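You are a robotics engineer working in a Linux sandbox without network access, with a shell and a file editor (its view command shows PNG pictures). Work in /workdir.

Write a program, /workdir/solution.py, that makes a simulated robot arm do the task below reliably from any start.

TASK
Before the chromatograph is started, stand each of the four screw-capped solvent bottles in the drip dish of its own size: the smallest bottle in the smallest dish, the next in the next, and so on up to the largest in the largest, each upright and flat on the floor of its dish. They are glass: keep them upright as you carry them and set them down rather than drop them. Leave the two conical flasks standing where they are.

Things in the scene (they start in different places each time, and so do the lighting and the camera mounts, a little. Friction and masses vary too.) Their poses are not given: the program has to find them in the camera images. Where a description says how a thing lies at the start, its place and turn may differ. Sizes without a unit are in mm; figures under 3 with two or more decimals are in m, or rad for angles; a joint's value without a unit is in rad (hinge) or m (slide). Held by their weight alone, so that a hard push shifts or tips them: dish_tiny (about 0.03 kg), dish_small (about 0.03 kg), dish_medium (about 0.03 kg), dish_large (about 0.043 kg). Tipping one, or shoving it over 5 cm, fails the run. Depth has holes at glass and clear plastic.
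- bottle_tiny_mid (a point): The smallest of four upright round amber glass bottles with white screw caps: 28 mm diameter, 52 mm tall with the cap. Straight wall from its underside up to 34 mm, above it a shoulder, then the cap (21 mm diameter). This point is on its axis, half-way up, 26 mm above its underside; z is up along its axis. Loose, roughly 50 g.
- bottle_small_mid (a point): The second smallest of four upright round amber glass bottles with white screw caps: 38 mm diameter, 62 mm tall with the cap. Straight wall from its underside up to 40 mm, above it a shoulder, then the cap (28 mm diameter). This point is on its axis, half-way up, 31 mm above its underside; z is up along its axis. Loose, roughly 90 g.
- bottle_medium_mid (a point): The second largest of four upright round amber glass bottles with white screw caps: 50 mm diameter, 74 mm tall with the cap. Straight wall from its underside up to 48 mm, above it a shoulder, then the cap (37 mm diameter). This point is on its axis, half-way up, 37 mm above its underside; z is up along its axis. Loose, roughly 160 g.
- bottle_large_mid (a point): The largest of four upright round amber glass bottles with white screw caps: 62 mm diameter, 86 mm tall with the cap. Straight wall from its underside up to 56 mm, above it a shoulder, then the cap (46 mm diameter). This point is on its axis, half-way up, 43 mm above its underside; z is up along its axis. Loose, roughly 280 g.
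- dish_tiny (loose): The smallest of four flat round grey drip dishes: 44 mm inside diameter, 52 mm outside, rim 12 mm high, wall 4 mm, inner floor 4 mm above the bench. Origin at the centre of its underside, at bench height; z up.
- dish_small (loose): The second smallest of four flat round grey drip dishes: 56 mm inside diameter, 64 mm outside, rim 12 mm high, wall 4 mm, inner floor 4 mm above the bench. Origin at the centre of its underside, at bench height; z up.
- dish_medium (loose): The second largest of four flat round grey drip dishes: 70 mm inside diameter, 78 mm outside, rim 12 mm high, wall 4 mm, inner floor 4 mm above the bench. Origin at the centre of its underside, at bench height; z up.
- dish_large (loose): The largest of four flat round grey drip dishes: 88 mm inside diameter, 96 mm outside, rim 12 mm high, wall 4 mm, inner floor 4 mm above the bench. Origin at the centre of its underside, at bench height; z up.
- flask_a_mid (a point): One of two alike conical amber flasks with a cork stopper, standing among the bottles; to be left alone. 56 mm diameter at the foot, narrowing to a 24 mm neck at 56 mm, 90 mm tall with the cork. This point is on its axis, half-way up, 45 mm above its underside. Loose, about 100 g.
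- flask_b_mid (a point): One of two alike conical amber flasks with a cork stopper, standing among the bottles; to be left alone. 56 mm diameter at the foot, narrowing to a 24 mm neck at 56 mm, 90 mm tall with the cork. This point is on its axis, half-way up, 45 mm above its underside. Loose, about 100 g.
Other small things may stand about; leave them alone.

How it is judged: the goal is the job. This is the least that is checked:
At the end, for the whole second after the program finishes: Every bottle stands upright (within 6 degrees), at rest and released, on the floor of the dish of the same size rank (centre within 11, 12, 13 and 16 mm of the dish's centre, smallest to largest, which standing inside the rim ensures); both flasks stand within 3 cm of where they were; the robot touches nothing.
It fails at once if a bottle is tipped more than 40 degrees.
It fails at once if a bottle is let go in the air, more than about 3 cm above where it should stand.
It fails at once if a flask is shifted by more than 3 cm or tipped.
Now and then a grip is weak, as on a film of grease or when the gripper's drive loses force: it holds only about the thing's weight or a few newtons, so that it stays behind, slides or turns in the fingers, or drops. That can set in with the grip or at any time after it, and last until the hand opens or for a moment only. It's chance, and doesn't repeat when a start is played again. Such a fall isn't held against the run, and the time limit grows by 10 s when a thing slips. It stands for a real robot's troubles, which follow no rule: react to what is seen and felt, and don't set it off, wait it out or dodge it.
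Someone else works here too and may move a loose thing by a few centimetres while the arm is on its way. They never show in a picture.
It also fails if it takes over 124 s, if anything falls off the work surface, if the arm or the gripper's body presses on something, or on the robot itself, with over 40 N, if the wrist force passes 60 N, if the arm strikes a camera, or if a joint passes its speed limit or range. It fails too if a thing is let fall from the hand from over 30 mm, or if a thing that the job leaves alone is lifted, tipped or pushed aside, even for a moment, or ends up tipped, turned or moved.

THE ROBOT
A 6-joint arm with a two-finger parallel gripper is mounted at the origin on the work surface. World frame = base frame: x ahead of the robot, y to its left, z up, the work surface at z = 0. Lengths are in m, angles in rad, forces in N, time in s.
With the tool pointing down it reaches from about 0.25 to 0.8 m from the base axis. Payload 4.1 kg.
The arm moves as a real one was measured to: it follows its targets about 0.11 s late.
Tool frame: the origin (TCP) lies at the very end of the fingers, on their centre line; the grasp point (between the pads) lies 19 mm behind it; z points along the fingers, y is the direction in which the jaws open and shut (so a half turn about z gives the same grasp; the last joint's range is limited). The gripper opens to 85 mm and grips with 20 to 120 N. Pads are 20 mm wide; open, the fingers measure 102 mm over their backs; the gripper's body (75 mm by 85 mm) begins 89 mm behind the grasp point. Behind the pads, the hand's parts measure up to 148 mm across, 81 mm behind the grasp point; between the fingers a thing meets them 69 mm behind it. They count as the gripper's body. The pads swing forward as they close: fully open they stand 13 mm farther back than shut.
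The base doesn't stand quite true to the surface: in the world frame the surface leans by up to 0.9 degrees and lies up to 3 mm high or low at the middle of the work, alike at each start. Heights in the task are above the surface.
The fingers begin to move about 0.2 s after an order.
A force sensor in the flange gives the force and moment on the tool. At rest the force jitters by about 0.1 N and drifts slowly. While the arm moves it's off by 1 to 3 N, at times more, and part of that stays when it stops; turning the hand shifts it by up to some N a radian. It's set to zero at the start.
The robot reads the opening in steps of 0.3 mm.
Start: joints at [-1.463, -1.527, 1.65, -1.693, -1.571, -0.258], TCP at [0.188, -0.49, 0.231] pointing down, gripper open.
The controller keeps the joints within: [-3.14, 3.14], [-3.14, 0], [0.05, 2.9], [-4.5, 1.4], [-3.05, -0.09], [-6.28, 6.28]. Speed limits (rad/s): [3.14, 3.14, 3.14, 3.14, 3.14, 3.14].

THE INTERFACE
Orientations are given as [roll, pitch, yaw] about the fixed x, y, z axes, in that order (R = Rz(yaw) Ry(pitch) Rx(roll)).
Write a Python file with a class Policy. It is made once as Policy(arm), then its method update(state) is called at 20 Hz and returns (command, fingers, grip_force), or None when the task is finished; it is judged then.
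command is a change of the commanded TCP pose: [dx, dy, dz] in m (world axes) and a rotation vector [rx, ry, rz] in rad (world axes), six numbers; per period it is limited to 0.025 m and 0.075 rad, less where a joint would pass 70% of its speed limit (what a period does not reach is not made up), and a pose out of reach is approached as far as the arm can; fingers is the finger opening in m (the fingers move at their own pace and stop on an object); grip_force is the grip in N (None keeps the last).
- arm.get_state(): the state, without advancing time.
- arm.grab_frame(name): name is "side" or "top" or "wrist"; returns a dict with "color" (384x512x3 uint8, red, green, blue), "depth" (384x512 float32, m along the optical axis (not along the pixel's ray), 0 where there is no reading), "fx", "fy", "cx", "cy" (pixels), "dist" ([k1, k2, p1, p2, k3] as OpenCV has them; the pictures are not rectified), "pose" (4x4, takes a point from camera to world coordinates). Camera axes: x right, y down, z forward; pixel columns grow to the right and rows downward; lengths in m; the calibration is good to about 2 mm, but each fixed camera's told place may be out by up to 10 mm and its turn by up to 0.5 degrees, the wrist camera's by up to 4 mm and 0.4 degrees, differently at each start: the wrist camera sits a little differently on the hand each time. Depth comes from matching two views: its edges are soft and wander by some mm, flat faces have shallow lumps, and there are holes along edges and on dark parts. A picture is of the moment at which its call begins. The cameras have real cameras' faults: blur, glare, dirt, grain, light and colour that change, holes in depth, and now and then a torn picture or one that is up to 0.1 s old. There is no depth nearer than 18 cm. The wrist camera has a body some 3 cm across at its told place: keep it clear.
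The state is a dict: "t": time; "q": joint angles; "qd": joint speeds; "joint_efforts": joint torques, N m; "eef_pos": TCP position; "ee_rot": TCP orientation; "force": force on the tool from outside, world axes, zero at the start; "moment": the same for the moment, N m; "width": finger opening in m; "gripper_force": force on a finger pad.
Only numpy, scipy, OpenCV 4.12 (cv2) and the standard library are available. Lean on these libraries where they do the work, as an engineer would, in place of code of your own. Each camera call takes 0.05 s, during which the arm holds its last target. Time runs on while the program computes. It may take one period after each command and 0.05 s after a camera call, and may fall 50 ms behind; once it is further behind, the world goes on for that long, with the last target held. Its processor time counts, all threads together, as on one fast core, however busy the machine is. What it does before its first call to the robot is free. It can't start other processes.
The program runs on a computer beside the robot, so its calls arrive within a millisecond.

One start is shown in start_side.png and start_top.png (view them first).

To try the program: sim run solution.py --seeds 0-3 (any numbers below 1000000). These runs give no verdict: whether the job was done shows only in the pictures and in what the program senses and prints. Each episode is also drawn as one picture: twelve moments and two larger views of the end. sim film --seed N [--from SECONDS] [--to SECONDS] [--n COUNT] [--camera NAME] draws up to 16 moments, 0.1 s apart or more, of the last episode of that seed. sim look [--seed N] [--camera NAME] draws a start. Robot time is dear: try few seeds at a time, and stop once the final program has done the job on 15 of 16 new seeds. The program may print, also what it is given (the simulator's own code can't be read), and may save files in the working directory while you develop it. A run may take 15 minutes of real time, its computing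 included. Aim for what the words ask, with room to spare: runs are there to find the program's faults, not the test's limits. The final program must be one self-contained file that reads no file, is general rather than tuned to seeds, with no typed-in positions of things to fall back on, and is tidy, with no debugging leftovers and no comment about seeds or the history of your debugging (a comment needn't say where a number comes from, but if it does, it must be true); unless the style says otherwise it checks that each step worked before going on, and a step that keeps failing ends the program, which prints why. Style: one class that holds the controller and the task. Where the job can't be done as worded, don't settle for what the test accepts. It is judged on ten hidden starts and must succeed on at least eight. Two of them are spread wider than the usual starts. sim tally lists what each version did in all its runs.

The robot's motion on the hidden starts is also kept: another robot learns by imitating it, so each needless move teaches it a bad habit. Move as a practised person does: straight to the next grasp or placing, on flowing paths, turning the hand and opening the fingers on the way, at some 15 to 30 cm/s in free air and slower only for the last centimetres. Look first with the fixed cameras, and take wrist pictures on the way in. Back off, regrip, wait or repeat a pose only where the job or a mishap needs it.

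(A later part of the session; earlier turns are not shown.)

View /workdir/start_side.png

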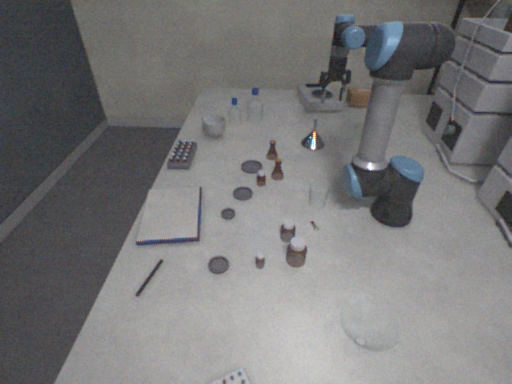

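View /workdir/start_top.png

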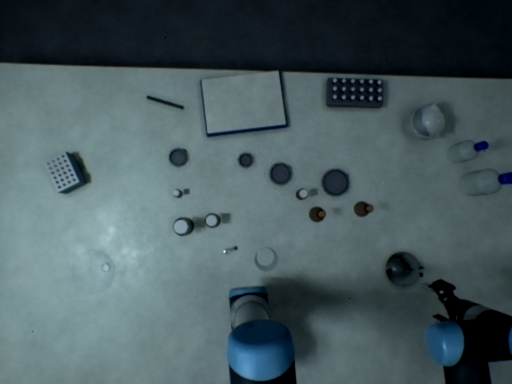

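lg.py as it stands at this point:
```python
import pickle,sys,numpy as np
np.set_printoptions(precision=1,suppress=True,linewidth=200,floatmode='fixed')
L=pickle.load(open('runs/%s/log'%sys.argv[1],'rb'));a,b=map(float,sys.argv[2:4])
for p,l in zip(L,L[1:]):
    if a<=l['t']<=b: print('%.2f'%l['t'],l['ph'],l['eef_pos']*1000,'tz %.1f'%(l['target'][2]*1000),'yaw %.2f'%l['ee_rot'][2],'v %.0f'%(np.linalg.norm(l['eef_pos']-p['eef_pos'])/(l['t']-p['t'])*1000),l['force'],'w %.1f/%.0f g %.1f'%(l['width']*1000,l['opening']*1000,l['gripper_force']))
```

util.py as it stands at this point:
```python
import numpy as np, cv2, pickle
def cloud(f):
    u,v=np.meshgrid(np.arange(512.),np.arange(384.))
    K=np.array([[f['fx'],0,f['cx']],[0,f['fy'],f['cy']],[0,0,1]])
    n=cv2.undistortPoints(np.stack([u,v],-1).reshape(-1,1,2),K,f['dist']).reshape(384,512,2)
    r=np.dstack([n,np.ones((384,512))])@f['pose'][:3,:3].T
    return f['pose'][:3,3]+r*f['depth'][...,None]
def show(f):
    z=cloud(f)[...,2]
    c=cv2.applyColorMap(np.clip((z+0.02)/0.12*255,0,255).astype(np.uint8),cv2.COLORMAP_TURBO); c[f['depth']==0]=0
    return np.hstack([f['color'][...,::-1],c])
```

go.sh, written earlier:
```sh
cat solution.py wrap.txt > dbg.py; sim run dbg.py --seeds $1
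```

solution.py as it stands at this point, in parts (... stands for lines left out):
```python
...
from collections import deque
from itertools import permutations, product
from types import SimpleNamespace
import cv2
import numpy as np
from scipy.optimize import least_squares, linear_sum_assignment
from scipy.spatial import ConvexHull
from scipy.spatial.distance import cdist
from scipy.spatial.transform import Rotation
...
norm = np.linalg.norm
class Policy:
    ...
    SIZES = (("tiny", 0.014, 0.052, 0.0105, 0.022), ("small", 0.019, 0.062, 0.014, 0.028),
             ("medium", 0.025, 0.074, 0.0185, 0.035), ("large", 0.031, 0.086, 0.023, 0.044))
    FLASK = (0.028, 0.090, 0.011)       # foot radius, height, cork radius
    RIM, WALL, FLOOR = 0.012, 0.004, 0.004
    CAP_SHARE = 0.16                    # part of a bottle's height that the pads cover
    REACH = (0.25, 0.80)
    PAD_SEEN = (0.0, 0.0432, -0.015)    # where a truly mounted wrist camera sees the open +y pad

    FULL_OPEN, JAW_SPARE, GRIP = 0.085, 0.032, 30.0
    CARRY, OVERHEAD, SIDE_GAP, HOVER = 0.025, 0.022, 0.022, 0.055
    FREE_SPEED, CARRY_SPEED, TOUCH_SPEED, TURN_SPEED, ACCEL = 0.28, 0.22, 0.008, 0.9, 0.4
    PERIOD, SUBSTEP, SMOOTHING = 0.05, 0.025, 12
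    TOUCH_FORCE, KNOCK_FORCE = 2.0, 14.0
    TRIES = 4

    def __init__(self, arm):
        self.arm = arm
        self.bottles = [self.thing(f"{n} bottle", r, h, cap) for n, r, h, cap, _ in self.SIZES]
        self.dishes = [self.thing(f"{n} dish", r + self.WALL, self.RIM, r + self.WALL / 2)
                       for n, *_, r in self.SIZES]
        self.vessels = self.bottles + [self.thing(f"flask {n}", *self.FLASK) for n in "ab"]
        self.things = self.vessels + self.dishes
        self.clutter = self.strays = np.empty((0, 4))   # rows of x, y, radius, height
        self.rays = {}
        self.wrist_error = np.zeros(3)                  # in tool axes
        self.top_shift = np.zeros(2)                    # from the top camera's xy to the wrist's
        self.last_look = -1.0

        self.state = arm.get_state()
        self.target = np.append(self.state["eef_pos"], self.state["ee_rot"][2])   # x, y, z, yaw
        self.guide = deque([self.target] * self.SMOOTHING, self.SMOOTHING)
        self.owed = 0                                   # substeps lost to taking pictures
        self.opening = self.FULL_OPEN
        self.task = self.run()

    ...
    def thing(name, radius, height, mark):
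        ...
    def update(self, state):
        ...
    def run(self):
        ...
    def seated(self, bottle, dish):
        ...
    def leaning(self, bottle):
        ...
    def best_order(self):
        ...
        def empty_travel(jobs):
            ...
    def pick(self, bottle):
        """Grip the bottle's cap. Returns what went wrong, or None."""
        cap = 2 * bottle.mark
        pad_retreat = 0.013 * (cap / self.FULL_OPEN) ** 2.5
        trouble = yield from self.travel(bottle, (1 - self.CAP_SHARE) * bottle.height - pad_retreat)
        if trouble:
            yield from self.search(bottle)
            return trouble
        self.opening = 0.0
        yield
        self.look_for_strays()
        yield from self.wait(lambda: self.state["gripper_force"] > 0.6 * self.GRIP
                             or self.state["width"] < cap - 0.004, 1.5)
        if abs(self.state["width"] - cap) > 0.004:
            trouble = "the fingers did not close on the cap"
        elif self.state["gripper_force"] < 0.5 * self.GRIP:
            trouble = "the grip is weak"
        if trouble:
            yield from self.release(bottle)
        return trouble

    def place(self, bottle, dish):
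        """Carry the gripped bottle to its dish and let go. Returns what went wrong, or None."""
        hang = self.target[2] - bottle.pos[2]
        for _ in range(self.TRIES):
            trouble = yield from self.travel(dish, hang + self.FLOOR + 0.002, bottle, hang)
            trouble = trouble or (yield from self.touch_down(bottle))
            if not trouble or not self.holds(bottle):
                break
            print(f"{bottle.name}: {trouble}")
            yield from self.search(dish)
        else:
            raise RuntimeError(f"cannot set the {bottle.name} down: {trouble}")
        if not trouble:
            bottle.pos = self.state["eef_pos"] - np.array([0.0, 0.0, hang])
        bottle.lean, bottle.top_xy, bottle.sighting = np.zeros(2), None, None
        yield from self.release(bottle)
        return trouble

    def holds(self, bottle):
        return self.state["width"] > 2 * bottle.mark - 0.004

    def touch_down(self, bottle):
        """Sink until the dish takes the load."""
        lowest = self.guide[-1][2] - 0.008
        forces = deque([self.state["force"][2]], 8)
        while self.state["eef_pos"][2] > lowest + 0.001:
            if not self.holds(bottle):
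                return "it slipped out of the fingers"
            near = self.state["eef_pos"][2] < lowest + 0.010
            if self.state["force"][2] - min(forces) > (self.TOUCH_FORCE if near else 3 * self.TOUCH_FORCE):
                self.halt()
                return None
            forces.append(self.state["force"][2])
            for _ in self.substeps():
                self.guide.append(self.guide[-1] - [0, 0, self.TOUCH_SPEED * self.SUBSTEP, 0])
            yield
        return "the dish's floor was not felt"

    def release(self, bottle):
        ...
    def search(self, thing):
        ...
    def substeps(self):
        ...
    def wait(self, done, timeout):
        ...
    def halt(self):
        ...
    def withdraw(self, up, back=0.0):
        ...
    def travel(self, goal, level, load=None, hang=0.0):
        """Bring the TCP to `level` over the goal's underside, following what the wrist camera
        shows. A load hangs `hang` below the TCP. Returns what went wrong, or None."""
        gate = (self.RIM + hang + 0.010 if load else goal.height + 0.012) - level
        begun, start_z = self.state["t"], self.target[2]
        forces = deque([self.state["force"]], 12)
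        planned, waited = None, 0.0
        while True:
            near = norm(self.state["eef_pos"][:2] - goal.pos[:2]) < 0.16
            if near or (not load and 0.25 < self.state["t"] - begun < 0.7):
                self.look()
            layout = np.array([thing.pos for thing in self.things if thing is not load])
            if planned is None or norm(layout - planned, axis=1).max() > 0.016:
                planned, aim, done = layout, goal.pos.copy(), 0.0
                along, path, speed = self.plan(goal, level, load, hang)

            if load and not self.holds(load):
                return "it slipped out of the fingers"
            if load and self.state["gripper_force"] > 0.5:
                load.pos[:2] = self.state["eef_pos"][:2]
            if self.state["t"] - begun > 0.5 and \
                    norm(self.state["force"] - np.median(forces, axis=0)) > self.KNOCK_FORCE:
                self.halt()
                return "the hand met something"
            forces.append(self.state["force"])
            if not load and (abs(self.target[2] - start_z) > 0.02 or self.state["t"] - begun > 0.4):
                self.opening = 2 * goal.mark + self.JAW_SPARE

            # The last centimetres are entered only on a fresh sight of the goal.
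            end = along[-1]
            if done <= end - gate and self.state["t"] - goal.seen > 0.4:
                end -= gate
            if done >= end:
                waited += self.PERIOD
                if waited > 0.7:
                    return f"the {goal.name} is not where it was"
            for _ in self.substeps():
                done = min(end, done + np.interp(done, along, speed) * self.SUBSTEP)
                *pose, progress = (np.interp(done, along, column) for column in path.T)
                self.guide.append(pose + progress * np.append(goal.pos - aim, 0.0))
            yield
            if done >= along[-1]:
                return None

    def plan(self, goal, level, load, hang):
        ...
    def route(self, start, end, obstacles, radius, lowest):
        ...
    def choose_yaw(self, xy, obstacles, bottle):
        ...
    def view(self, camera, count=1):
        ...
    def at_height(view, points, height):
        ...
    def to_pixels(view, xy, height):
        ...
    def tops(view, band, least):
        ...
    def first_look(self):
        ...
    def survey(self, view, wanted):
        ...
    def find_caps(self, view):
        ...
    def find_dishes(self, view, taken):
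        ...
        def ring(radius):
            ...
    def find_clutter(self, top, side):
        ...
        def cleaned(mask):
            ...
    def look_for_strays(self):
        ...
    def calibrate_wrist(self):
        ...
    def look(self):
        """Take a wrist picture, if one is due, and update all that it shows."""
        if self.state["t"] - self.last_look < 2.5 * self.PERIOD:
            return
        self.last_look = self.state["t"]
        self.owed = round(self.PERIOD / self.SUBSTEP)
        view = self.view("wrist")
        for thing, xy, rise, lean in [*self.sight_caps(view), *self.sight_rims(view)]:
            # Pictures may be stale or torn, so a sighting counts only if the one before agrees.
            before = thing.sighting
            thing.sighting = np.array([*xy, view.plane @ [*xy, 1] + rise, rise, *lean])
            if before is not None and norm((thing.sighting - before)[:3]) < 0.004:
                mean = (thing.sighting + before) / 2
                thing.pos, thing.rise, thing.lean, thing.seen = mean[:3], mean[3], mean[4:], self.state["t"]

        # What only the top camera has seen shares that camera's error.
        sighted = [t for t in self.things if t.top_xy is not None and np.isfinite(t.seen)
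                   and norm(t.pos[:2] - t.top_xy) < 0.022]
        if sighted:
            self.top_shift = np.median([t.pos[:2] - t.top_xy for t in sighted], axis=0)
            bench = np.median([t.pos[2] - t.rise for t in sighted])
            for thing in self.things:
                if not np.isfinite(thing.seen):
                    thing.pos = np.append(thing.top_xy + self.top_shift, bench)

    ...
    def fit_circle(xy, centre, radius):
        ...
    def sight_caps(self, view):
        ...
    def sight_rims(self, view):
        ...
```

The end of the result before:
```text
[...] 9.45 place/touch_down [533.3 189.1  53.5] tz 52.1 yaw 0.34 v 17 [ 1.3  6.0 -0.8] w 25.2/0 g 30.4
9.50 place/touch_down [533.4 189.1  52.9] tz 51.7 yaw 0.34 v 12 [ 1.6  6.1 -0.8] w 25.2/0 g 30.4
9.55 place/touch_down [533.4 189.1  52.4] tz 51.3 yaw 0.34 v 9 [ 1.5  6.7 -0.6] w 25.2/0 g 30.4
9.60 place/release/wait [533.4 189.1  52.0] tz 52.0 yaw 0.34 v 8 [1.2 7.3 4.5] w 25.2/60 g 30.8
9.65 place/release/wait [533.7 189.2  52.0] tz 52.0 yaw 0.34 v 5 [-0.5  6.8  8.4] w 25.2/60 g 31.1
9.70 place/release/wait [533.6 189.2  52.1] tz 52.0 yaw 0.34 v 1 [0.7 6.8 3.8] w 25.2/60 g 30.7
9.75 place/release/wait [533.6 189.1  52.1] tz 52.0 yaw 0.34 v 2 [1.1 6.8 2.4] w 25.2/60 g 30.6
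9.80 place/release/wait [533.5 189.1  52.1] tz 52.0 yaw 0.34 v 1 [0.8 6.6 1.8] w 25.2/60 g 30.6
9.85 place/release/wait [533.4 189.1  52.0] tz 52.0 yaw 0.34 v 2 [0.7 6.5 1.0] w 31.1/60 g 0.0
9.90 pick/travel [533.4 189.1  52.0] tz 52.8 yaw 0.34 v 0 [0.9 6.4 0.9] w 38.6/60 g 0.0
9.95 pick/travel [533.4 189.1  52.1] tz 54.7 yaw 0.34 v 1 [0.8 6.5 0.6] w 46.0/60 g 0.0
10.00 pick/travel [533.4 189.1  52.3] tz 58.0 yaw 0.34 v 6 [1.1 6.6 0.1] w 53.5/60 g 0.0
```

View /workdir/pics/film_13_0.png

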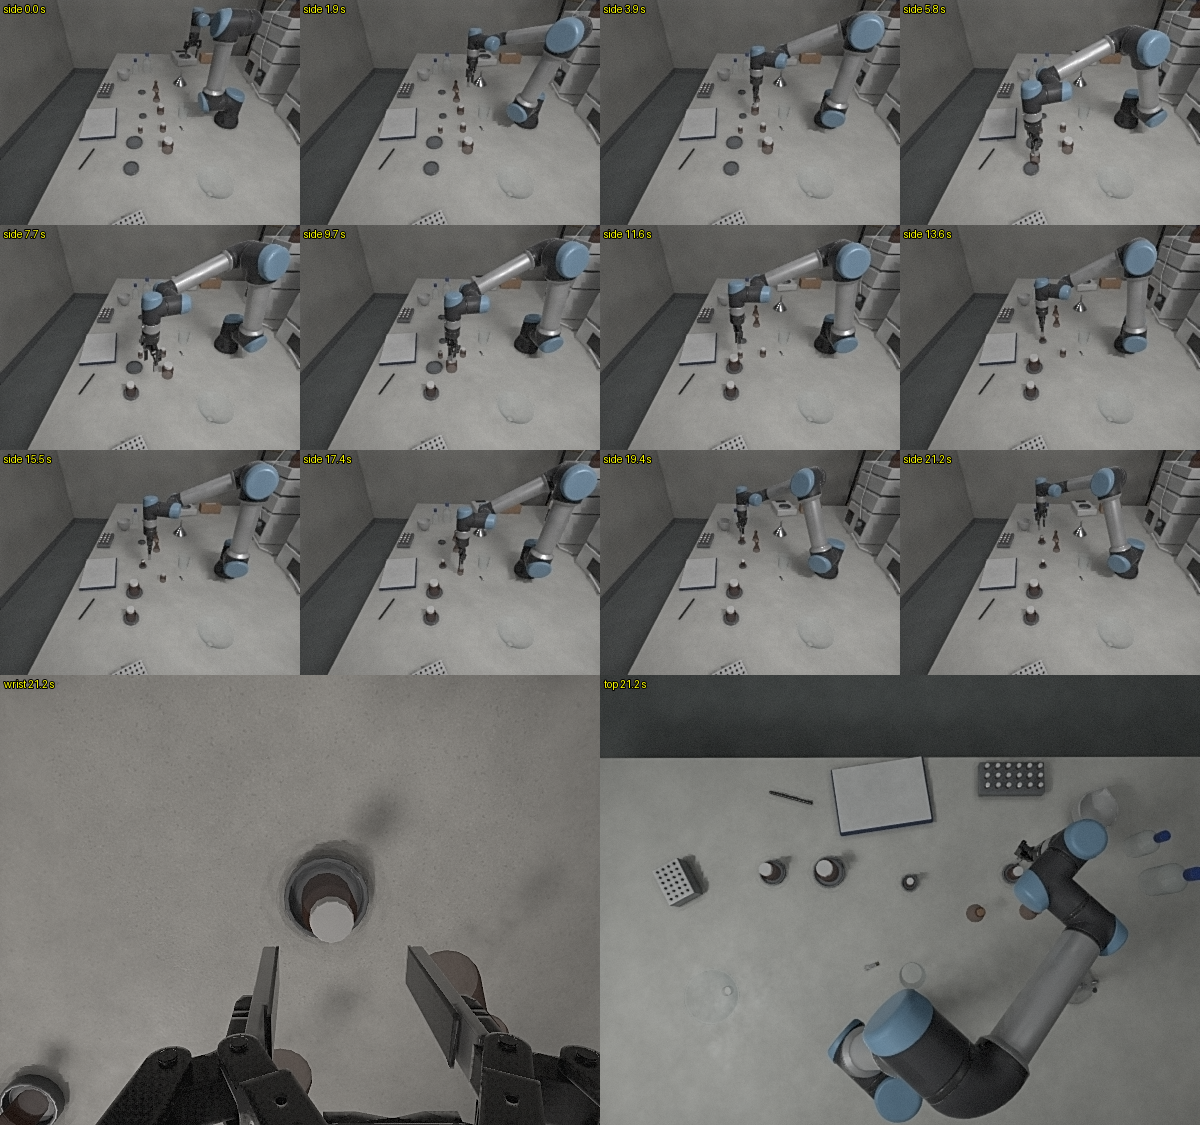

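```bash
cd /workdir; python3 lg.py 74607 10 30 | awk '{k=$2} k!=p{print} {p=k}'
cat > fr.py <<'E'
import sys,glob
from util import *
F=[f for p in sorted(glob.glob('runs/%s/f*'%sys.argv[1])) for f in pickle.load(open(p,'rb')) if f['name']=='wrist']
ims=[]
for t in map(float,sys.argv[2:]):
    f=min(F,key=lambda f:abs(f['st']['t']-t)); im=np.ascontiguousarray(show(f)); cv2.putText(im,'%.2f'%f['st']['t'],(5,20),0,.7,(0,255,255)); ims.append(im)
cv2.imwrite('m.png',np.vstack([np.hstack(ims[i:i+2]) for i in range(0,len(ims),2)]))
E
python3 fr.py 74607 2.5 4.9 6.75 9.0 14.5 21
```

View /workdir/m.png

```text
10.00 pick/travel [533.4 189.1  52.3] tz 58.0 yaw 0.34 v 6 [1.1 6.6 0.1] w 53.5/60 g 0.0
11.60 pick [488.3 445.9  89.9] tz 69.6 yaw 0.74 v 144 [-1.0  8.2  1.2] w 68.9/0 g 0.0
11.65 pick/wait [488.3 446.5  80.9] tz 64.3 yaw 0.74 v 180 [ 0.2  7.0 -1.1] w 68.9/0 g 0.0
12.05 place/travel [488.3 446.9  56.2] tz 55.5 yaw 0.74 v 13 [0.2 6.5 9.6] w 34.2/0 g 30.7
16.05 place/touch_down [ 637.6 -181.3   73.9] tz 66.1 yaw -0.28 v 51 [ 1.8  3.9 -0.5] w 34.2/0 g 30.0
16.40 place/release/wait [ 637.4 -181.9   63.6] tz 63.6 yaw -0.28 v 7 [1.1 3.8 3.5] w 34.2/69 g 30.4
16.70 pick/travel [ 637.4 -181.8   63.6] tz 64.4 yaw -0.28 v 1 [1.3 3.9 0.8] w 47.8/69 g 0.0
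18.30 pick [438.3 -55.6 100.2] tz 80.1 yaw -0.13 v 147 [2.4 4.8 1.6] w 77.9/0 g 0.0
18.35 pick/wait [437.9 -55.3  91.2] tz 75.0 yaw -0.13 v 181 [ 2.5  5.2 -1.0] w 77.9/0 g 0.0
18.75 place/travel [437.7 -55.0  67.5] tz 66.9 yaw -0.13 v 13 [ 2.8  4.1 21.4] w 43.7/0 g 28.0
21.10 place/touch_down [ 495.2 -377.7   83.5] tz 75.7 yaw -0.65 v 51 [ 2.1  1.7 -3.0] w 43.2/0 g 31.1
21.40 place/release/wait [ 495.3 -378.5   73.4] tz 73.4 yaw -0.65 v 9 [0.2 3.5 3.2] w 43.2/78 g 31.6
21.70 withdraw [ 495.3 -378.5   73.3] tz 75.4 yaw -0.65 v 2 [1.1 2.2 0.8] w 56.8/78 g 0.0
22.55  [ 495.4 -378.6  142.7] tz 143.4 yaw -0.65 v 34 [1.6 2.4 0.3] w 77.9/78 g 0.0
```

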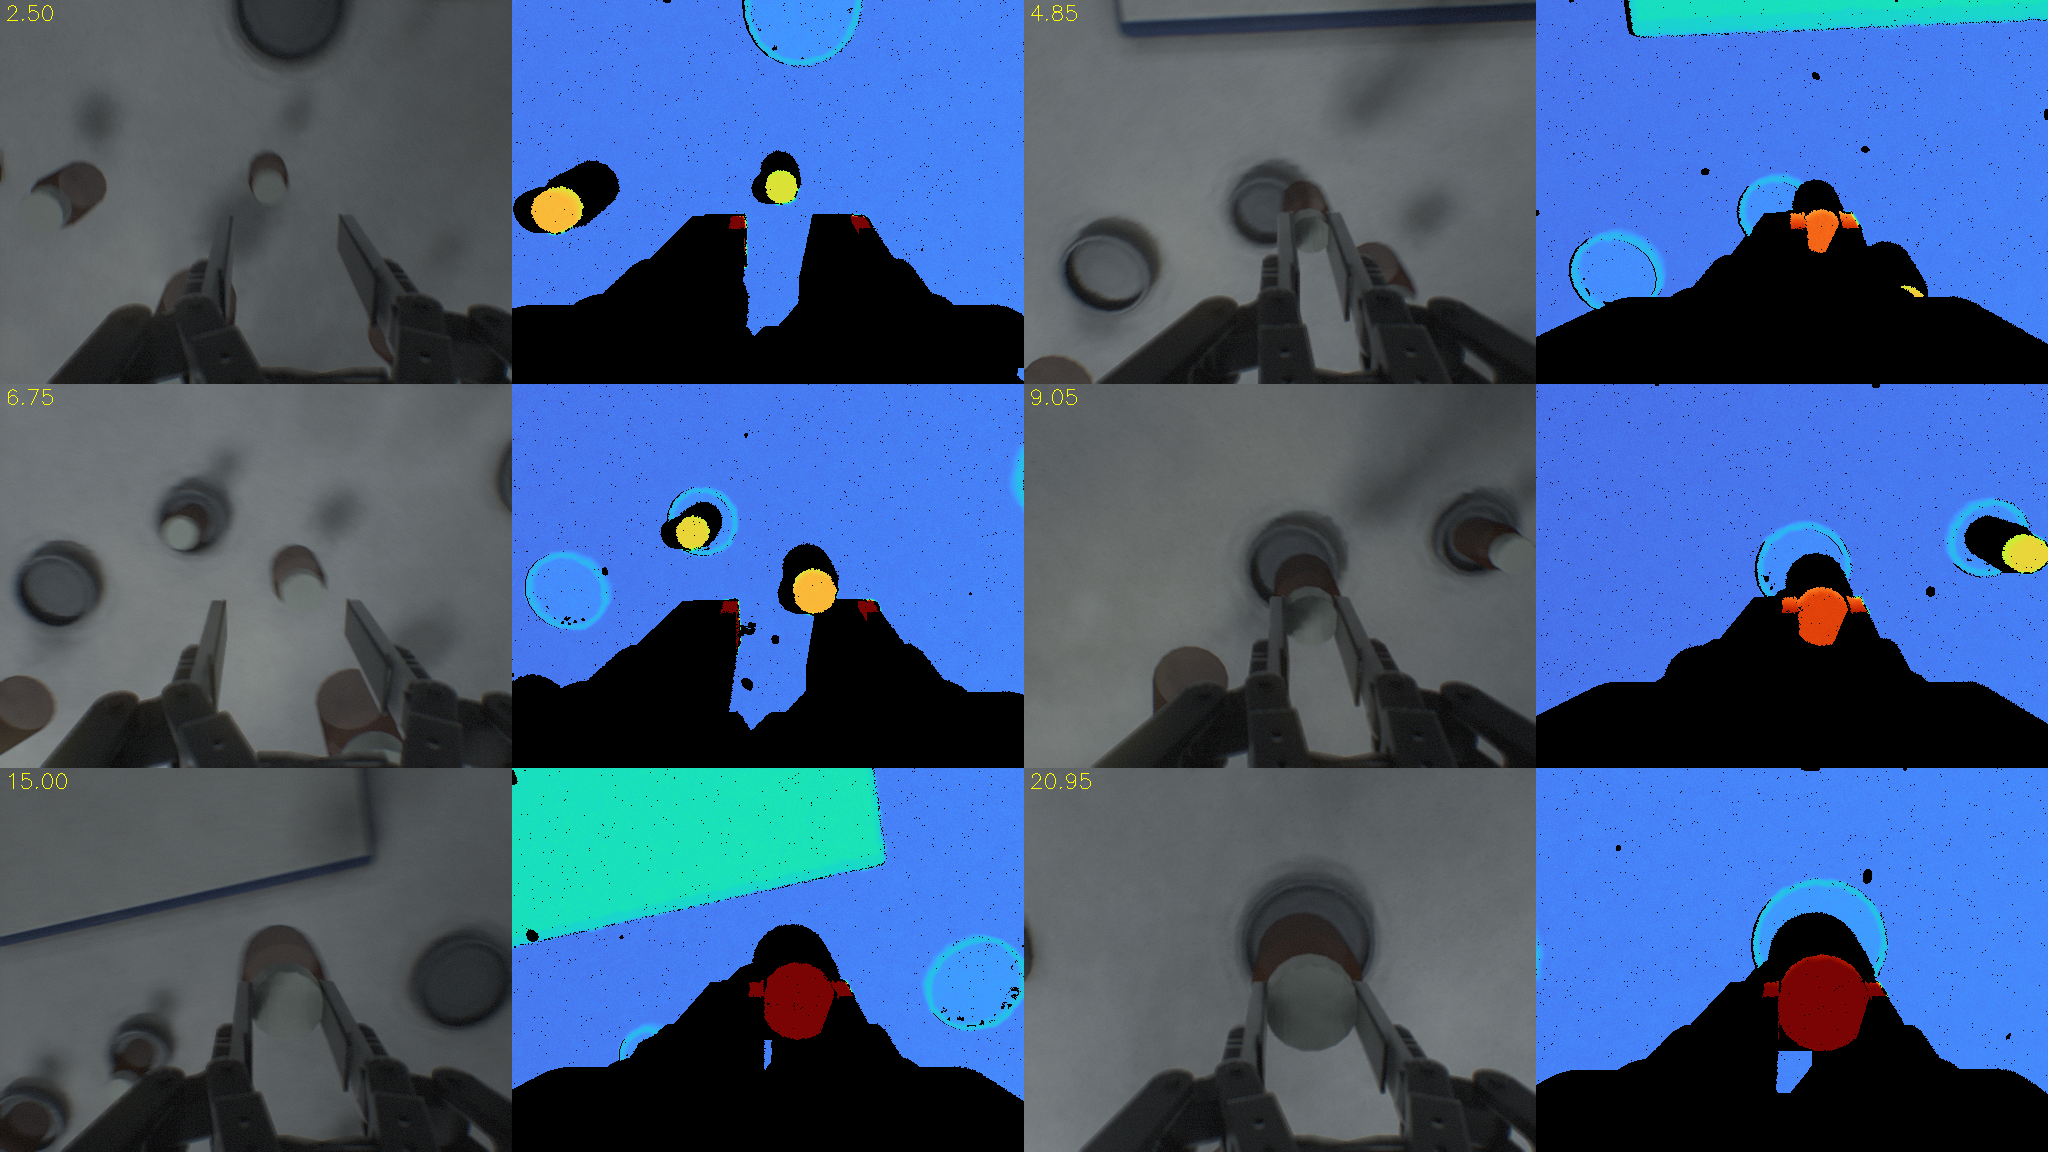

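```bash
cd /workdir; cat > ed.py <<'E'
def edit(*pairs):
    s=open('solution.py').read()
    for a,b in pairs:
        assert s.count(a)==1,(s.count(a),a)
        s=s.replace(a,b)
    open('solution.py','w').write(s)
E
python3 - <<'E'
from ed import edit
edit(("0.085, 0.032, 30.0","0.085, 0.032, 24.0"),
("        self.opening = self.FULL_OPEN\n","        self.opening = self.gripped_width = self.FULL_OPEN\n"),
('''self.state["width"] < cap - 0.004, 1.5)
        if abs(self.state["width"] - cap) > 0.004:''','''self.state["width"] < cap - 0.007, 1.0)
        self.gripped_width = min(self.state["width"], cap - 0.002)
        if abs(self.state["width"] - cap) > 0.007:'''),
('''    def holds(self, bottle):
        return self.state["width"] > 2 * bottle.mark - 0.004''','''    def holding(self):
        return self.state["width"] > self.gripped_width - 0.003'''),
("or not self.holds(bottle):","or not self.holding():"),("if not self.holds(bottle):","if not self.holding():"),("self.holds(load)","self.holding()"),
("self.touch_down(bottle)","self.touch_down()"),("touch_down(self, bottle)","touch_down(self)"),
('''            if done <= end - gate and self.state["t"] - goal.seen > 0.4:
                end -= gate
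            if done >= end:
                waited += self.PERIOD
                if waited > 0.7:''','''            if goal.seen < self.last_look and self.state["eef_pos"][2] > goal.pos[2] + level + gate - 0.004:
                end -= gate
                waited += self.PERIOD * (done >= end)
                if waited > 0.6:'''),
('''            if done >= along[-1]:
                return None''','''            if done >= along[-1] and (load or norm((self.target - self.guide[-1])[:3]) < 0.005):
                return None'''),
('''mean[4:], self.state["t"]
''','''mean[4:], self.state["t"]
            elif np.isfinite(thing.seen) and norm(xy - thing.pos[:2]) < 0.005:
                thing.seen = self.state["t"]
'''))
E
sh go.sh 2-7
```

```text
seed 2: ran (24.05 s, 0.05 s of it while the program computed)
  peaks (forces smoothed over 0.04 s; joint_speed as a share of its limit): {'wrist_N': 6.42, 'joint_speed': 0.25}; upsets: ['bottle_tiny was moved 19 mm at 3.7 s']
  printed:
    All four bottles stand in their dishes.
    runs/22091 cam [-2.5  1.2 -0.5] | off/rise [(0.6, 3.9), (1.9, 3.8), (1.8, 4.1), (1.3, 3.5)]
seed 3: ran (21.52 s, 0.07 s of it while the program computed)
  peaks (forces smoothed over 0.04 s; joint_speed as a share of its limit): {'wrist_N': 11.54, 'joint_speed': 0.26}; upsets: ['bottle_tiny was moved 25 mm at 1.0 s']
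  printed:
    All four bottles stand in their dishes.
    runs/58295 cam [ 0.2  0.8 -1.2] | off/rise [(0.9, 4.2), (0.1, 4.2), (0.2, 4.1), (2.2, 4.0)]
seed 4: ran (24.12 s, 0.07 s of it while the program computed)
  peaks (forces smoothed over 0.04 s; joint_speed as a share of its limit): {'wrist_N': 7.56, 'joint_speed': 0.31}
  printed:
    All four bottles stand in their dishes.
    runs/08305 cam [0.6 1.1 3.8] | off/rise [(0.6, 4.2), (0.8, 4.3), (0.3, 4.3), (0.4, 4.4)]
seed 5: ran (21.67 s, 0.12 s of it while the program computed)
  peaks (forces smoothed over 0.04 s; joint_speed as a share of its limit): {'wrist_N': 7.02, 'joint_speed': 0.28}
  printed:
    All four bottles stand in their dishes.
    runs/13310 cam [2.3 2.1 2.8] | off/rise [(0.5, 4.4), (1.1, 4.3), (0.4, 4.5), (0.2, 4.5)]
seed 6: ran (23.0 s)
  peaks (forces smoothed over 0.04 s; joint_speed as a share of its limit): {'wrist_N': 8.0, 'joint_speed': 0.25}
  printed:
    All four bottles stand in their dishes.
    runs/64249 cam [-0.2  1.6 -3.2] | off/rise [(1.8, 3.8), (0.5, 3.8), (0.5, 3.7), (1.0, 3.6)]
seed 7: ran (21.5 s)
  peaks (forces smoothed over 0.04 s; joint_speed as a share of its limit): {'wrist_N': 11.73, 'joint_speed': 0.26}
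  printed:
    All four bottles stand in their dishes.
    runs/55859 cam [ 0.  -0.1 -0.4] | off/rise [(0.6, 4.2), (0.3, 4.2), (1.7, 4.2), (0.8, 4.3)]
seed 2 drawn, picture: /workdir/pics/film_20_2.png
seed 3 drawn, picture: /workdir/pics/film_20_3.png
seed 4 drawn, picture: /workdir/pics/film_20_4.png
seed 5 drawn, picture: /workdir/pics/film_20_5.png
seed 6 drawn, picture: /workdir/pics/film_20_6.png
seed 7 drawn, picture: /workdir/pics/film_20_7.png
6 run
```

```bash
cd /workdir; cat > pl.py <<'E'
import sys
from util import *
rows=[]
R=[14,19,25,31,28,28,26,32,39,48]
for n in sys.argv[1:]:
    L=pickle.load(open(f'runs/{n}/log','rb')); im=np.full((250,1900,3),255,np.uint8)
    t=np.array([l['t'] for l in L]);p=np.array([l['eef_pos'] for l in L]);v=np.linalg.norm(np.diff(p,axis=0),axis=1)/np.diff(t)
    k=1300/t[-1]
    pl=lambda x,y,c:cv2.polylines(im,[np.c_[x,y].astype(np.int32)],False,c,1,cv2.LINE_AA)
    for s in range(0,int(t[-1])+1,2): cv2.putText(im,str(s),(int(s*k),248),0,.35,(0,0,0))
    pl(t[1:]*k,235-v*600,(0,150,0));pl(t*k,235-p[:,2]*1000,(255,0,0));pl(t*k,235-np.array([l['width'] for l in L])*500,(0,0,255));pl(t*k,40-np.array([l['q'][5] for l in L])*-25,(150,0,150))
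    X=lambda q:(1600-q[...,1]*550,250-(q[...,0]-.27)*550)
    for th,r in zip(L[0]['things'],R): cv2.circle(im,tuple(int(a) for a in X(np.array(th))),int(r*.55),(0,100,200) if r==28 else (120,120,120),1)
    for i in range(len(L)-1): pl(*X(p[i:i+2]),(0,0,255) if 'place' in L[i]['ph'] else (255,180,120))
    cv2.putText(im,n,(1310,15),0,.5,(0,0,0)); rows.append(im); print(n,'cpu',np.sort([l['cpu'] for l in L])[-4:].round(3))
cv2.imwrite('m.png',np.vstack(rows))
E
python3 pl.py 22091 58295 08305 13310 64249 55859
```

View /workdir/m.png

```bash
cd /workdir; sh go.sh 8-13 | grep -v drawn
```

```text
22091 cpu [0.024 0.028 0.03  0.171]
58295 cpu [0.024 0.026 0.028 0.166]
08305 cpu [0.025 0.029 0.03  0.157]
13310 cpu [0.021 0.021 0.024 0.181]
64249 cpu [0.024 0.024 0.028 0.144]
55859 cpu [0.024 0.028 0.035 0.143]
```

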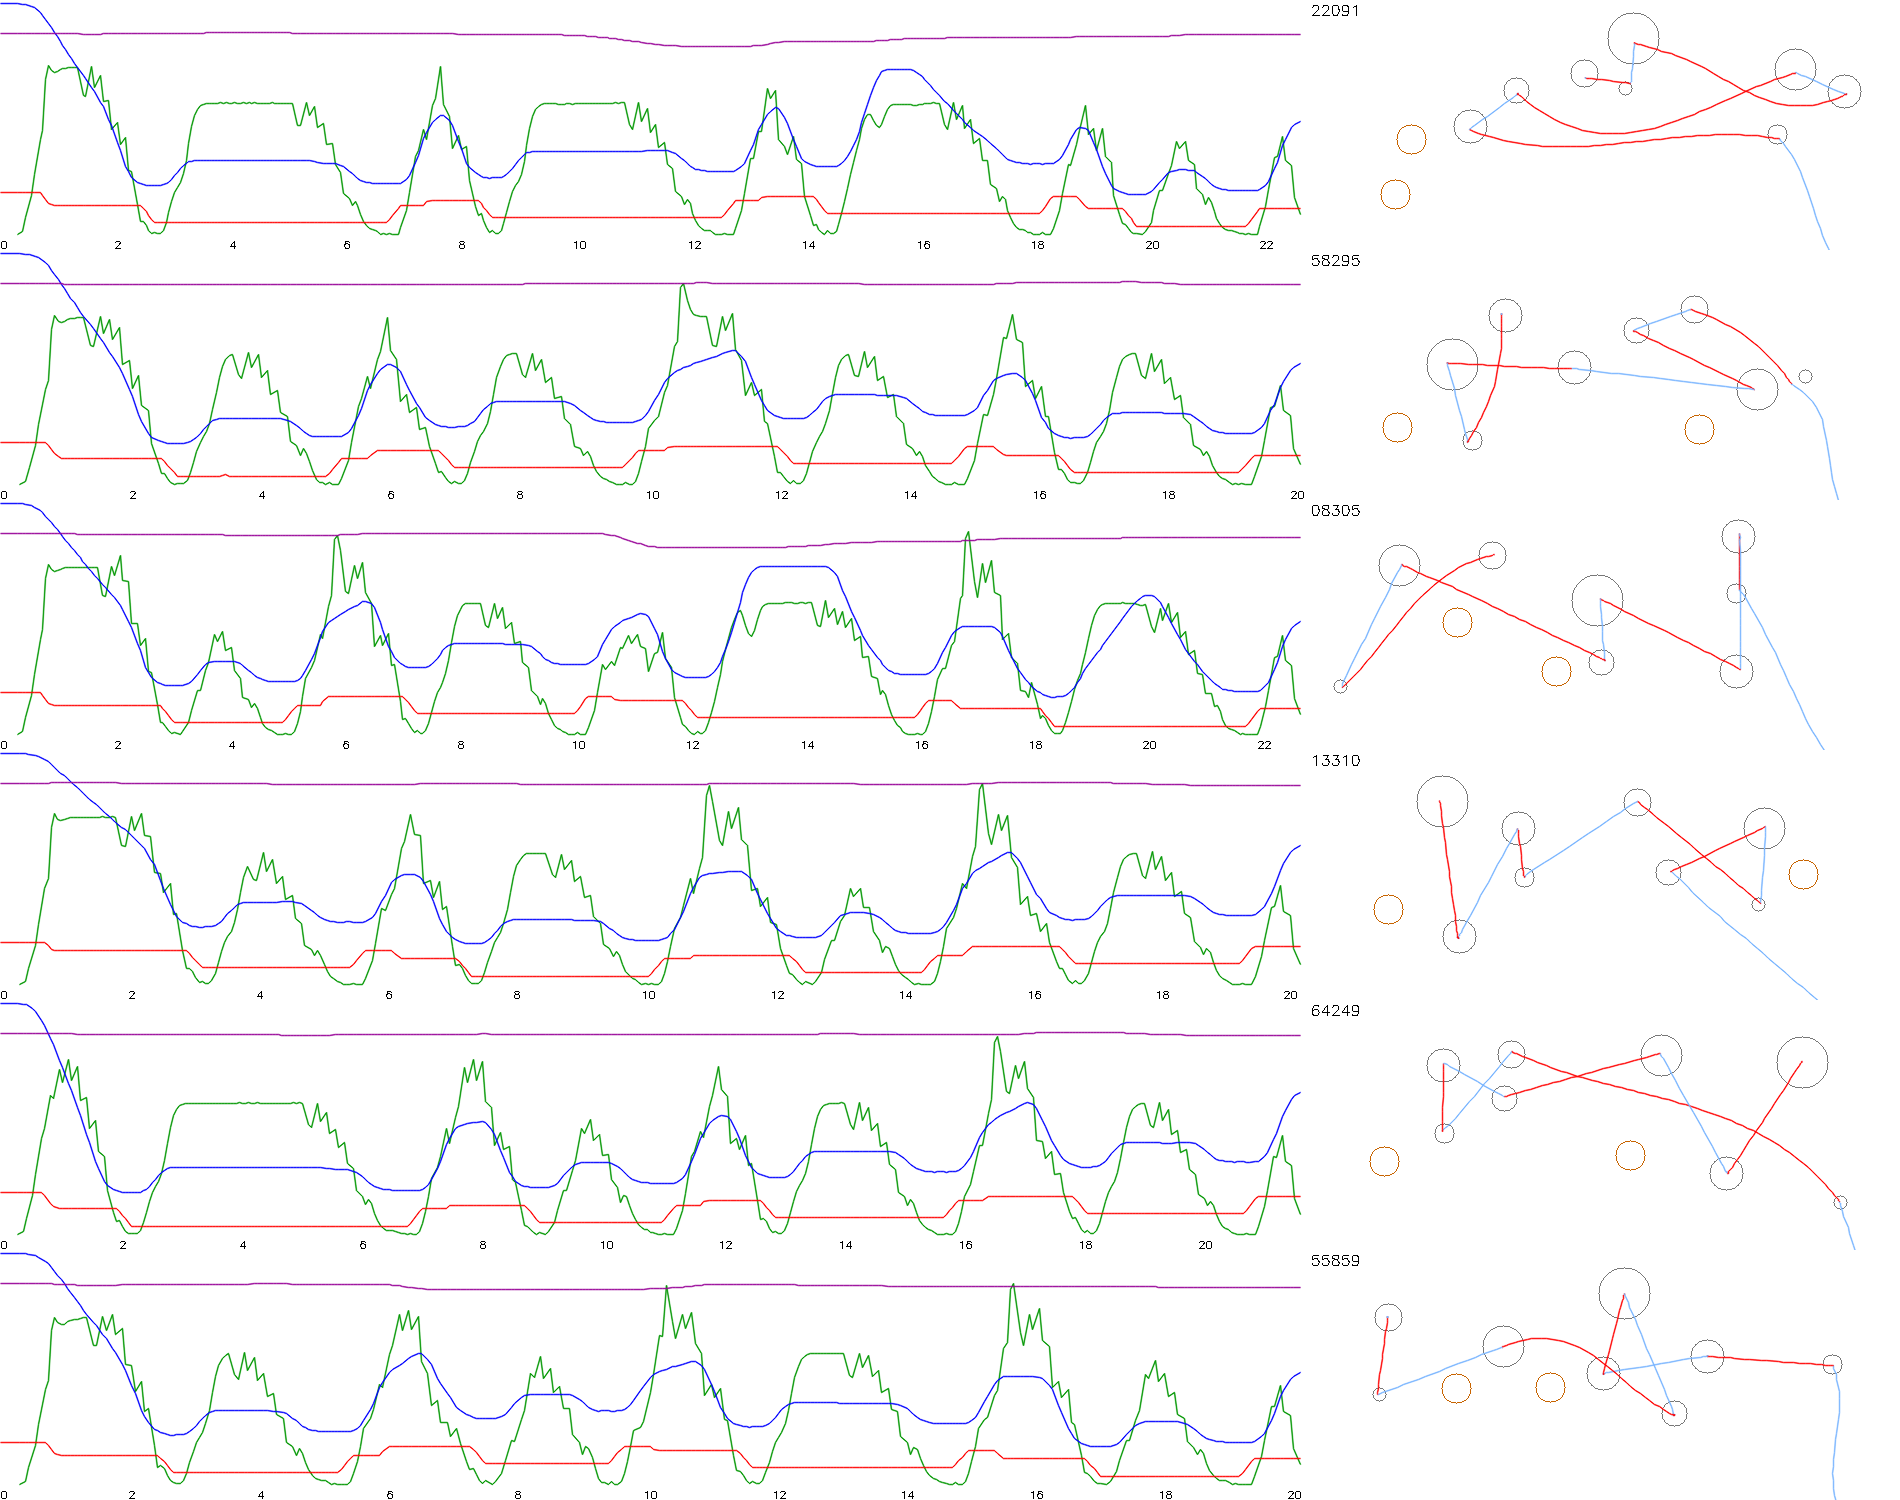

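```text
seed 8: ran (25.3 s)
  peaks (forces smoothed over 0.04 s; joint_speed as a share of its limit): {'wrist_N': 18.71, 'joint_speed': 0.31}; upsets: ['bottle_tiny was moved 16 mm at 1.4 s']
  printed:
    All four bottles stand in their dishes.
    runs/07660 cam [-1.4 -0.5 -0.9] | off/rise [(0.2, 4.1), (1.3, 4.0), (1.2, 4.0), (0.6, 3.9)]
seed 9: ran (22.61 s, 0.11 s of it while the program computed)
  peaks (forces smoothed over 0.04 s; joint_speed as a share of its limit): {'wrist_N': 8.37, 'joint_speed': 0.26}; upsets: ['bottle_tiny was moved 22 mm at 16.3 s']
  printed:
    All four bottles stand in their dishes.
    runs/33115 cam [ 0.5  2.2 -1.2] | off/rise [(0.5, 4.0), (0.3, 3.9), (1.5, 4.0), (2.1, 3.9)]
seed 10: ran (22.9 s)
  peaks (forces smoothed over 0.04 s; joint_speed as a share of its limit): {'wrist_N': 6.99, 'joint_speed': 0.28}
  printed:
    All four bottles stand in their dishes.
    runs/75879 cam [-1.3 -1.9  1.5] | off/rise [(0.3, 3.8), (0.4, 3.8), (2.0, 3.7), (1.4, 3.4)]
seed 11: ran (25.55 s)
  peaks (forces smoothed over 0.04 s; joint_speed as a share of its limit): {'wrist_N': 8.03, 'joint_speed': 0.27}
  printed:
    All four bottles stand in their dishes.
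    runs/51813 cam [-2.9  2.1  0.9] | off/rise [(1.5, 4.2), (0.5, 4.1), (1.0, 4.1), (0.9, 4.0)]
seed 12: ran (26.3 s)
  peaks (forces smoothed over 0.04 s; joint_speed as a share of its limit): {'wrist_N': 11.52, 'joint_speed': 0.26}
  printed:
    All four bottles stand in their dishes.
    runs/68159 cam [ 0.8  0.3 -2.1] | off/rise [(0.5, 4.0), (0.2, 4.0), (1.3, 3.9), (0.5, 3.9)]
seed 13: ran (27.55 s)
  peaks (forces smoothed over 0.04 s; joint_speed as a share of its limit): {'wrist_N': 8.02, 'joint_speed': 0.25}; upsets: ['bottle_tiny was moved 32 mm at 11.8 s']
  printed:
    large bottle: it slipped out of the fingers
    All four bottles stand in their dishes.
    runs/54053 cam [-0.2  2.7 -2.1] | off/rise [(0.7, 3.9), (0.2, 3.5), (0.4, 3.9), (1.0, 3.7)]
6 run
```

```bash
cd /workdir; cat > ev.py <<'E'
import pickle,sys,numpy as np,glob
for n in sys.argv[1:] or [p[5:] for p in glob.glob('runs/*')]:
    L=pickle.load(open(f'runs/{n}/log','rb'))
    m=max(L,key=lambda l:np.linalg.norm(l['force']))
    print(n,'peak',round(m['t'],2),m['ph'],m['force'].round(1),'weak',[(round(l['t'],2),round(l['gripper_force'],1)) for l in L if l['ph'] in('place/travel','place/touch_down') and l['gripper_force']<15][:12])
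E
python3 ev.py; python3 lg.py 54053 0 30 | awk '{k=$2} k!=p{print} {p=k}'; python3 lg.py 58295 2.9 3.8
```

```text
13310 peak 16.75 place/travel [ 0.4 -4.1  7.5] weak []
68159 peak 23.85 place/release/wait [-2.8  4.  13.5] weak []
74607 peak 18.75 place/travel [ 2.8  4.1 21.4] weak []
07660 peak 18.3 place/release/wait [ 3.3  3.5 22.2] weak [(17.45, 4.4)]
51813 peak 19.95 place/travel [ 2.7 -1.3  8.1] weak []
54053 peak 7.5 place/release/wait [-0.2 -0.5  8.6] weak []
22091 peak 21.6 place/release/wait [-1.6  2.2  8.2] weak []
55859 peak 9.3 place/release/wait [-4.7  2.2 14.1] weak []
58295 peak 4.9 place/release/wait [-3.8  2.  13.2] weak [(3.5, 2.3)]
08305 peak 16.7 pick/travel [ 9.  -2.6 -0.3] weak []
75879 peak 16.05 place/release/wait [-0.8 -2.6  8.4] weak []
64249 peak 10.9 place/release/wait [-7.9 -2.6  7.9] weak []
33115 peak 15.0 place/release/wait [-3.8  3.1 10.1] weak []
0.30 pick/travel [ 187.8 -490.2  231.2] tz 230.1 yaw -1.20 v 0 [ 0.0  0.1 -0.1] w 85.3/85 g 0.0
2.00 pick [ 415.4 -388.7   76.8] tz 69.8 yaw -0.76 v 117 [ 0.5 -0.9 -0.2] w 78.1/0 g 0.0
2.05 pick/wait [ 415.5 -388.7   73.5] tz 68.0 yaw -0.76 v 65 [ 1.0 -1.4  0.0] w 78.1/0 g 0.0
2.45 place/travel [ 415.3 -388.0   68.1] tz 68.1 yaw -0.76 v 7 [ 0.9 -2.3  3.6] w 43.9/0 g 24.6
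2.90 place/release/wait [ 417.0 -384.2   85.0] tz 92.4 yaw -0.75 v 89 [ 0.3 -1.4  0.4] w 35.0/78 g 0.0
3.50 pick/travel [ 433.6 -354.3   92.6] tz 94.2 yaw -0.69 v 0 [ 1.0 -1.2  0.4] w 58.3/78 g 0.0
4.40 pick [ 427.8 -374.5   84.0] tz 71.6 yaw -0.72 v 115 [ 1.8 -1.2  0.8] w 77.9/0 g 0.0
4.45 pick/wait [ 427.7 -374.5   78.1] tz 69.5 yaw -0.72 v 117 [ 0.3 -1.9 -0.2] w 77.9/0 g 0.0
4.85 place/travel [ 427.7 -374.6   68.2] tz 68.3 yaw -0.72 v 7 [ 0.9 -1.6  3.9] w 43.9/0 g 24.6
7.00 place/touch_down [ 538.9 -114.0   83.2] tz 75.2 yaw -0.21 v 50 [ 2.1 -2.4 -2.4] w 43.7/0 g 25.1
7.45 place/release/wait [ 539.1 -112.7   71.5] tz 71.5 yaw -0.21 v 5 [ 0.0 -0.8  5.4] w 43.7/78 g 25.7
7.75 pick/travel [ 539.1 -112.7   71.5] tz 73.1 yaw -0.21 v 1 [ 1.9 -2.0  1.4] w 57.3/78 g 0.0
9.10 pick [ 433.5 -198.7   60.5] tz 51.1 yaw -0.43 v 96 [ 1.1 -1.6  0.5] w 59.9/0 g 0.0
9.15 pick/wait [ 433.5 -198.6   56.0] tz 49.8 yaw -0.43 v 90 [ 1.2 -2.2 -0.6] w 59.9/0 g 0.0
9.55 place/travel [ 433.5 -198.7   49.3] tz 49.6 yaw -0.43 v 5 [ 1.5 -2.3  4.4] w 25.7/0 g 25.0
12.35 place/touch_down [620.5 104.0  64.7] tz 56.0 yaw 0.16 v 62 [ 2.7 -1.8 -0.4] w 25.7/0 g 24.7
12.80 place/release/wait [621.2 104.8  52.5] tz 52.5 yaw 0.16 v 6 [ 1.9 -2.1  4.4] w 25.7/60 g 25.0
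13.10 pick/travel [621.2 104.8  52.5] tz 53.3 yaw 0.16 v 0 [ 2.0 -2.6  1.4] w 39.1/60 g 0.0
15.55 pick [458.5 257.4  50.0] tz 41.9 yaw 0.51 v 129 [ 2.6 -3.4  0.2] w 52.9/0 g 0.0
15.60 pick/wait [458.6 257.4  46.3] tz 39.6 yaw 0.51 v 74 [ 3.4 -2.8 -0.3] w 52.9/0 g 0.0
16.00 place/travel [458.6 257.3  39.2] tz 39.5 yaw 0.51 v 2 [ 2.6 -1.7  6.8] w 17.7/0 g 26.5
17.75 place/touch_down [651.6 305.6  55.6] tz 47.3 yaw 0.44 v 52 [ 3.4 -3.4  0.6] w 17.7/0 g 25.8
18.25 place/release/wait [652.6 306.0  43.4] tz 43.4 yaw 0.44 v 5 [ 2.0 -2.8  3.5] w 17.7/53 g 26.1
18.55 pick/travel [652.6 306.0  43.4] tz 44.2 yaw 0.44 v 1 [ 2.9 -2.5  0.4] w 31.4/53 g 0.0
20.15 pick [501.6 407.8  67.7] tz 59.1 yaw 0.68 v 131 [ 2.1 -3.1  0.5] w 68.9/0 g 0.0
20.20 pick/wait [501.7 407.9  63.7] tz 56.5 yaw 0.68 v 78 [ 3.3 -3.4 -0.1] w 68.9/0 g 0.0
20.60 place/travel [501.7 408.2  56.0] tz 56.0 yaw 0.68 v 7 [ 4.4 -3.2  2.3] w 34.7/0 g 25.0
24.65 place/touch_down [ 583.5 -250.7   76.4] tz 67.5 yaw -0.41 v 55 [ 2.0 -1.6 -0.7] w 34.7/0 g 24.9
25.10 place/release/wait [ 583.0 -251.7   63.3] tz 63.3 yaw -0.41 v 8 [ 0.8 -1.2 -0.1] w 34.7/69 g 25.0
25.40 withdraw [ 583.0 -251.7   63.2] tz 65.3 yaw -0.41 v 1 [ 1.0 -1.5  1.0] w 48.1/69 g 0.0
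26.25  [ 583.1 -251.8  132.6] tz 133.3 yaw -0.41 v 34 [ 1.5 -1.4 -0.2] w 68.9/69 g 0.0
2.90 place/travel [ 481.4 -347.9   42.2] tz 47.7 yaw -0.63 v 8 [-0.6 -0.3 -1.4] w 18.0/0 g 25.8
2.95 place/travel [ 481.4 -347.9   43.3] tz 51.6 yaw -0.63 v 21 [-1.0  0.2 -2.4] w 18.0/0 g 25.8
3.00 place/travel [ 481.3 -347.8   45.1] tz 55.8 yaw -0.63 v 37 [-1.1 -0.4 -2.6] w 18.0/0 g 25.8
3.05 place/travel [ 481.4 -347.8   47.9] tz 59.5 yaw -0.63 v 56 [-1.1 -0.2 -1.8] w 18.0/0 g 25.8
3.10 place/travel [ 481.8 -347.6   51.4] tz 62.7 yaw -0.63 v 71 [-1.7 -1.2 -1.8] w 18.0/0 g 25.8
3.15 place/travel [ 482.9 -346.9   55.2] tz 65.0 yaw -0.62 v 81 [-1.7 -0.5 -1.4] w 18.0/0 g 25.8
3.20 place/travel [ 485.1 -345.5   58.8] tz 66.3 yaw -0.62 v 89 [-1.2 -0.6 -1.3] w 18.0/0 g 25.8
3.25 place/travel [ 488.5 -343.1   61.9] tz 66.5 yaw -0.61 v 103 [-1.7 -1.6 -2.0] w 18.0/0 g 25.8
3.30 place/travel [ 493.2 -339.6   64.2] tz 66.5 yaw -0.60 v 125 [-1.6 -1.4 -1.3] w 18.0/0 g 25.8
3.35 place/travel [ 499.2 -335.0   65.5] tz 66.5 yaw -0.59 v 153 [-1.6 -1.0 -1.8] w 18.0/0 g 25.8
3.40 place/travel [ 506.2 -329.4   66.2] tz 66.5 yaw -0.58 v 180 [-2.1 -1.7 -1.3] w 18.0/0 g 25.8
3.45 place/travel [ 513.7 -323.0   66.3] tz 66.5 yaw -0.56 v 198 [-1.5 -0.3 -1.6] w 18.2/0 g 22.8
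3.50 place/travel [ 521.5 -316.1   66.4] tz 66.5 yaw -0.55 v 209 [-1.3 -1.4 -1.5] w 20.3/0 g 2.3
3.55 place/travel [ 529.3 -308.7   66.4] tz 66.5 yaw -0.53 v 215 [-2.2  1.0 -1.2] w 17.2/0 g 29.1
3.60 place/travel [ 537.0 -301.0   66.4] tz 66.5 yaw -0.51 v 218 [-1.4 -0.3 -1.4] w 17.2/0 g 29.1
3.70 place/travel [ 549.4 -287.4   66.5] tz 66.4 yaw -0.48 v 184 [-2.1 -1.2 -1.6] w 17.2/0 g 29.1
3.75 place/travel [ 555.1 -280.6   66.4] tz 66.4 yaw -0.47 v 177 [-2.7 -1.5 -1.6] w 17.2/0 g 29.1
```

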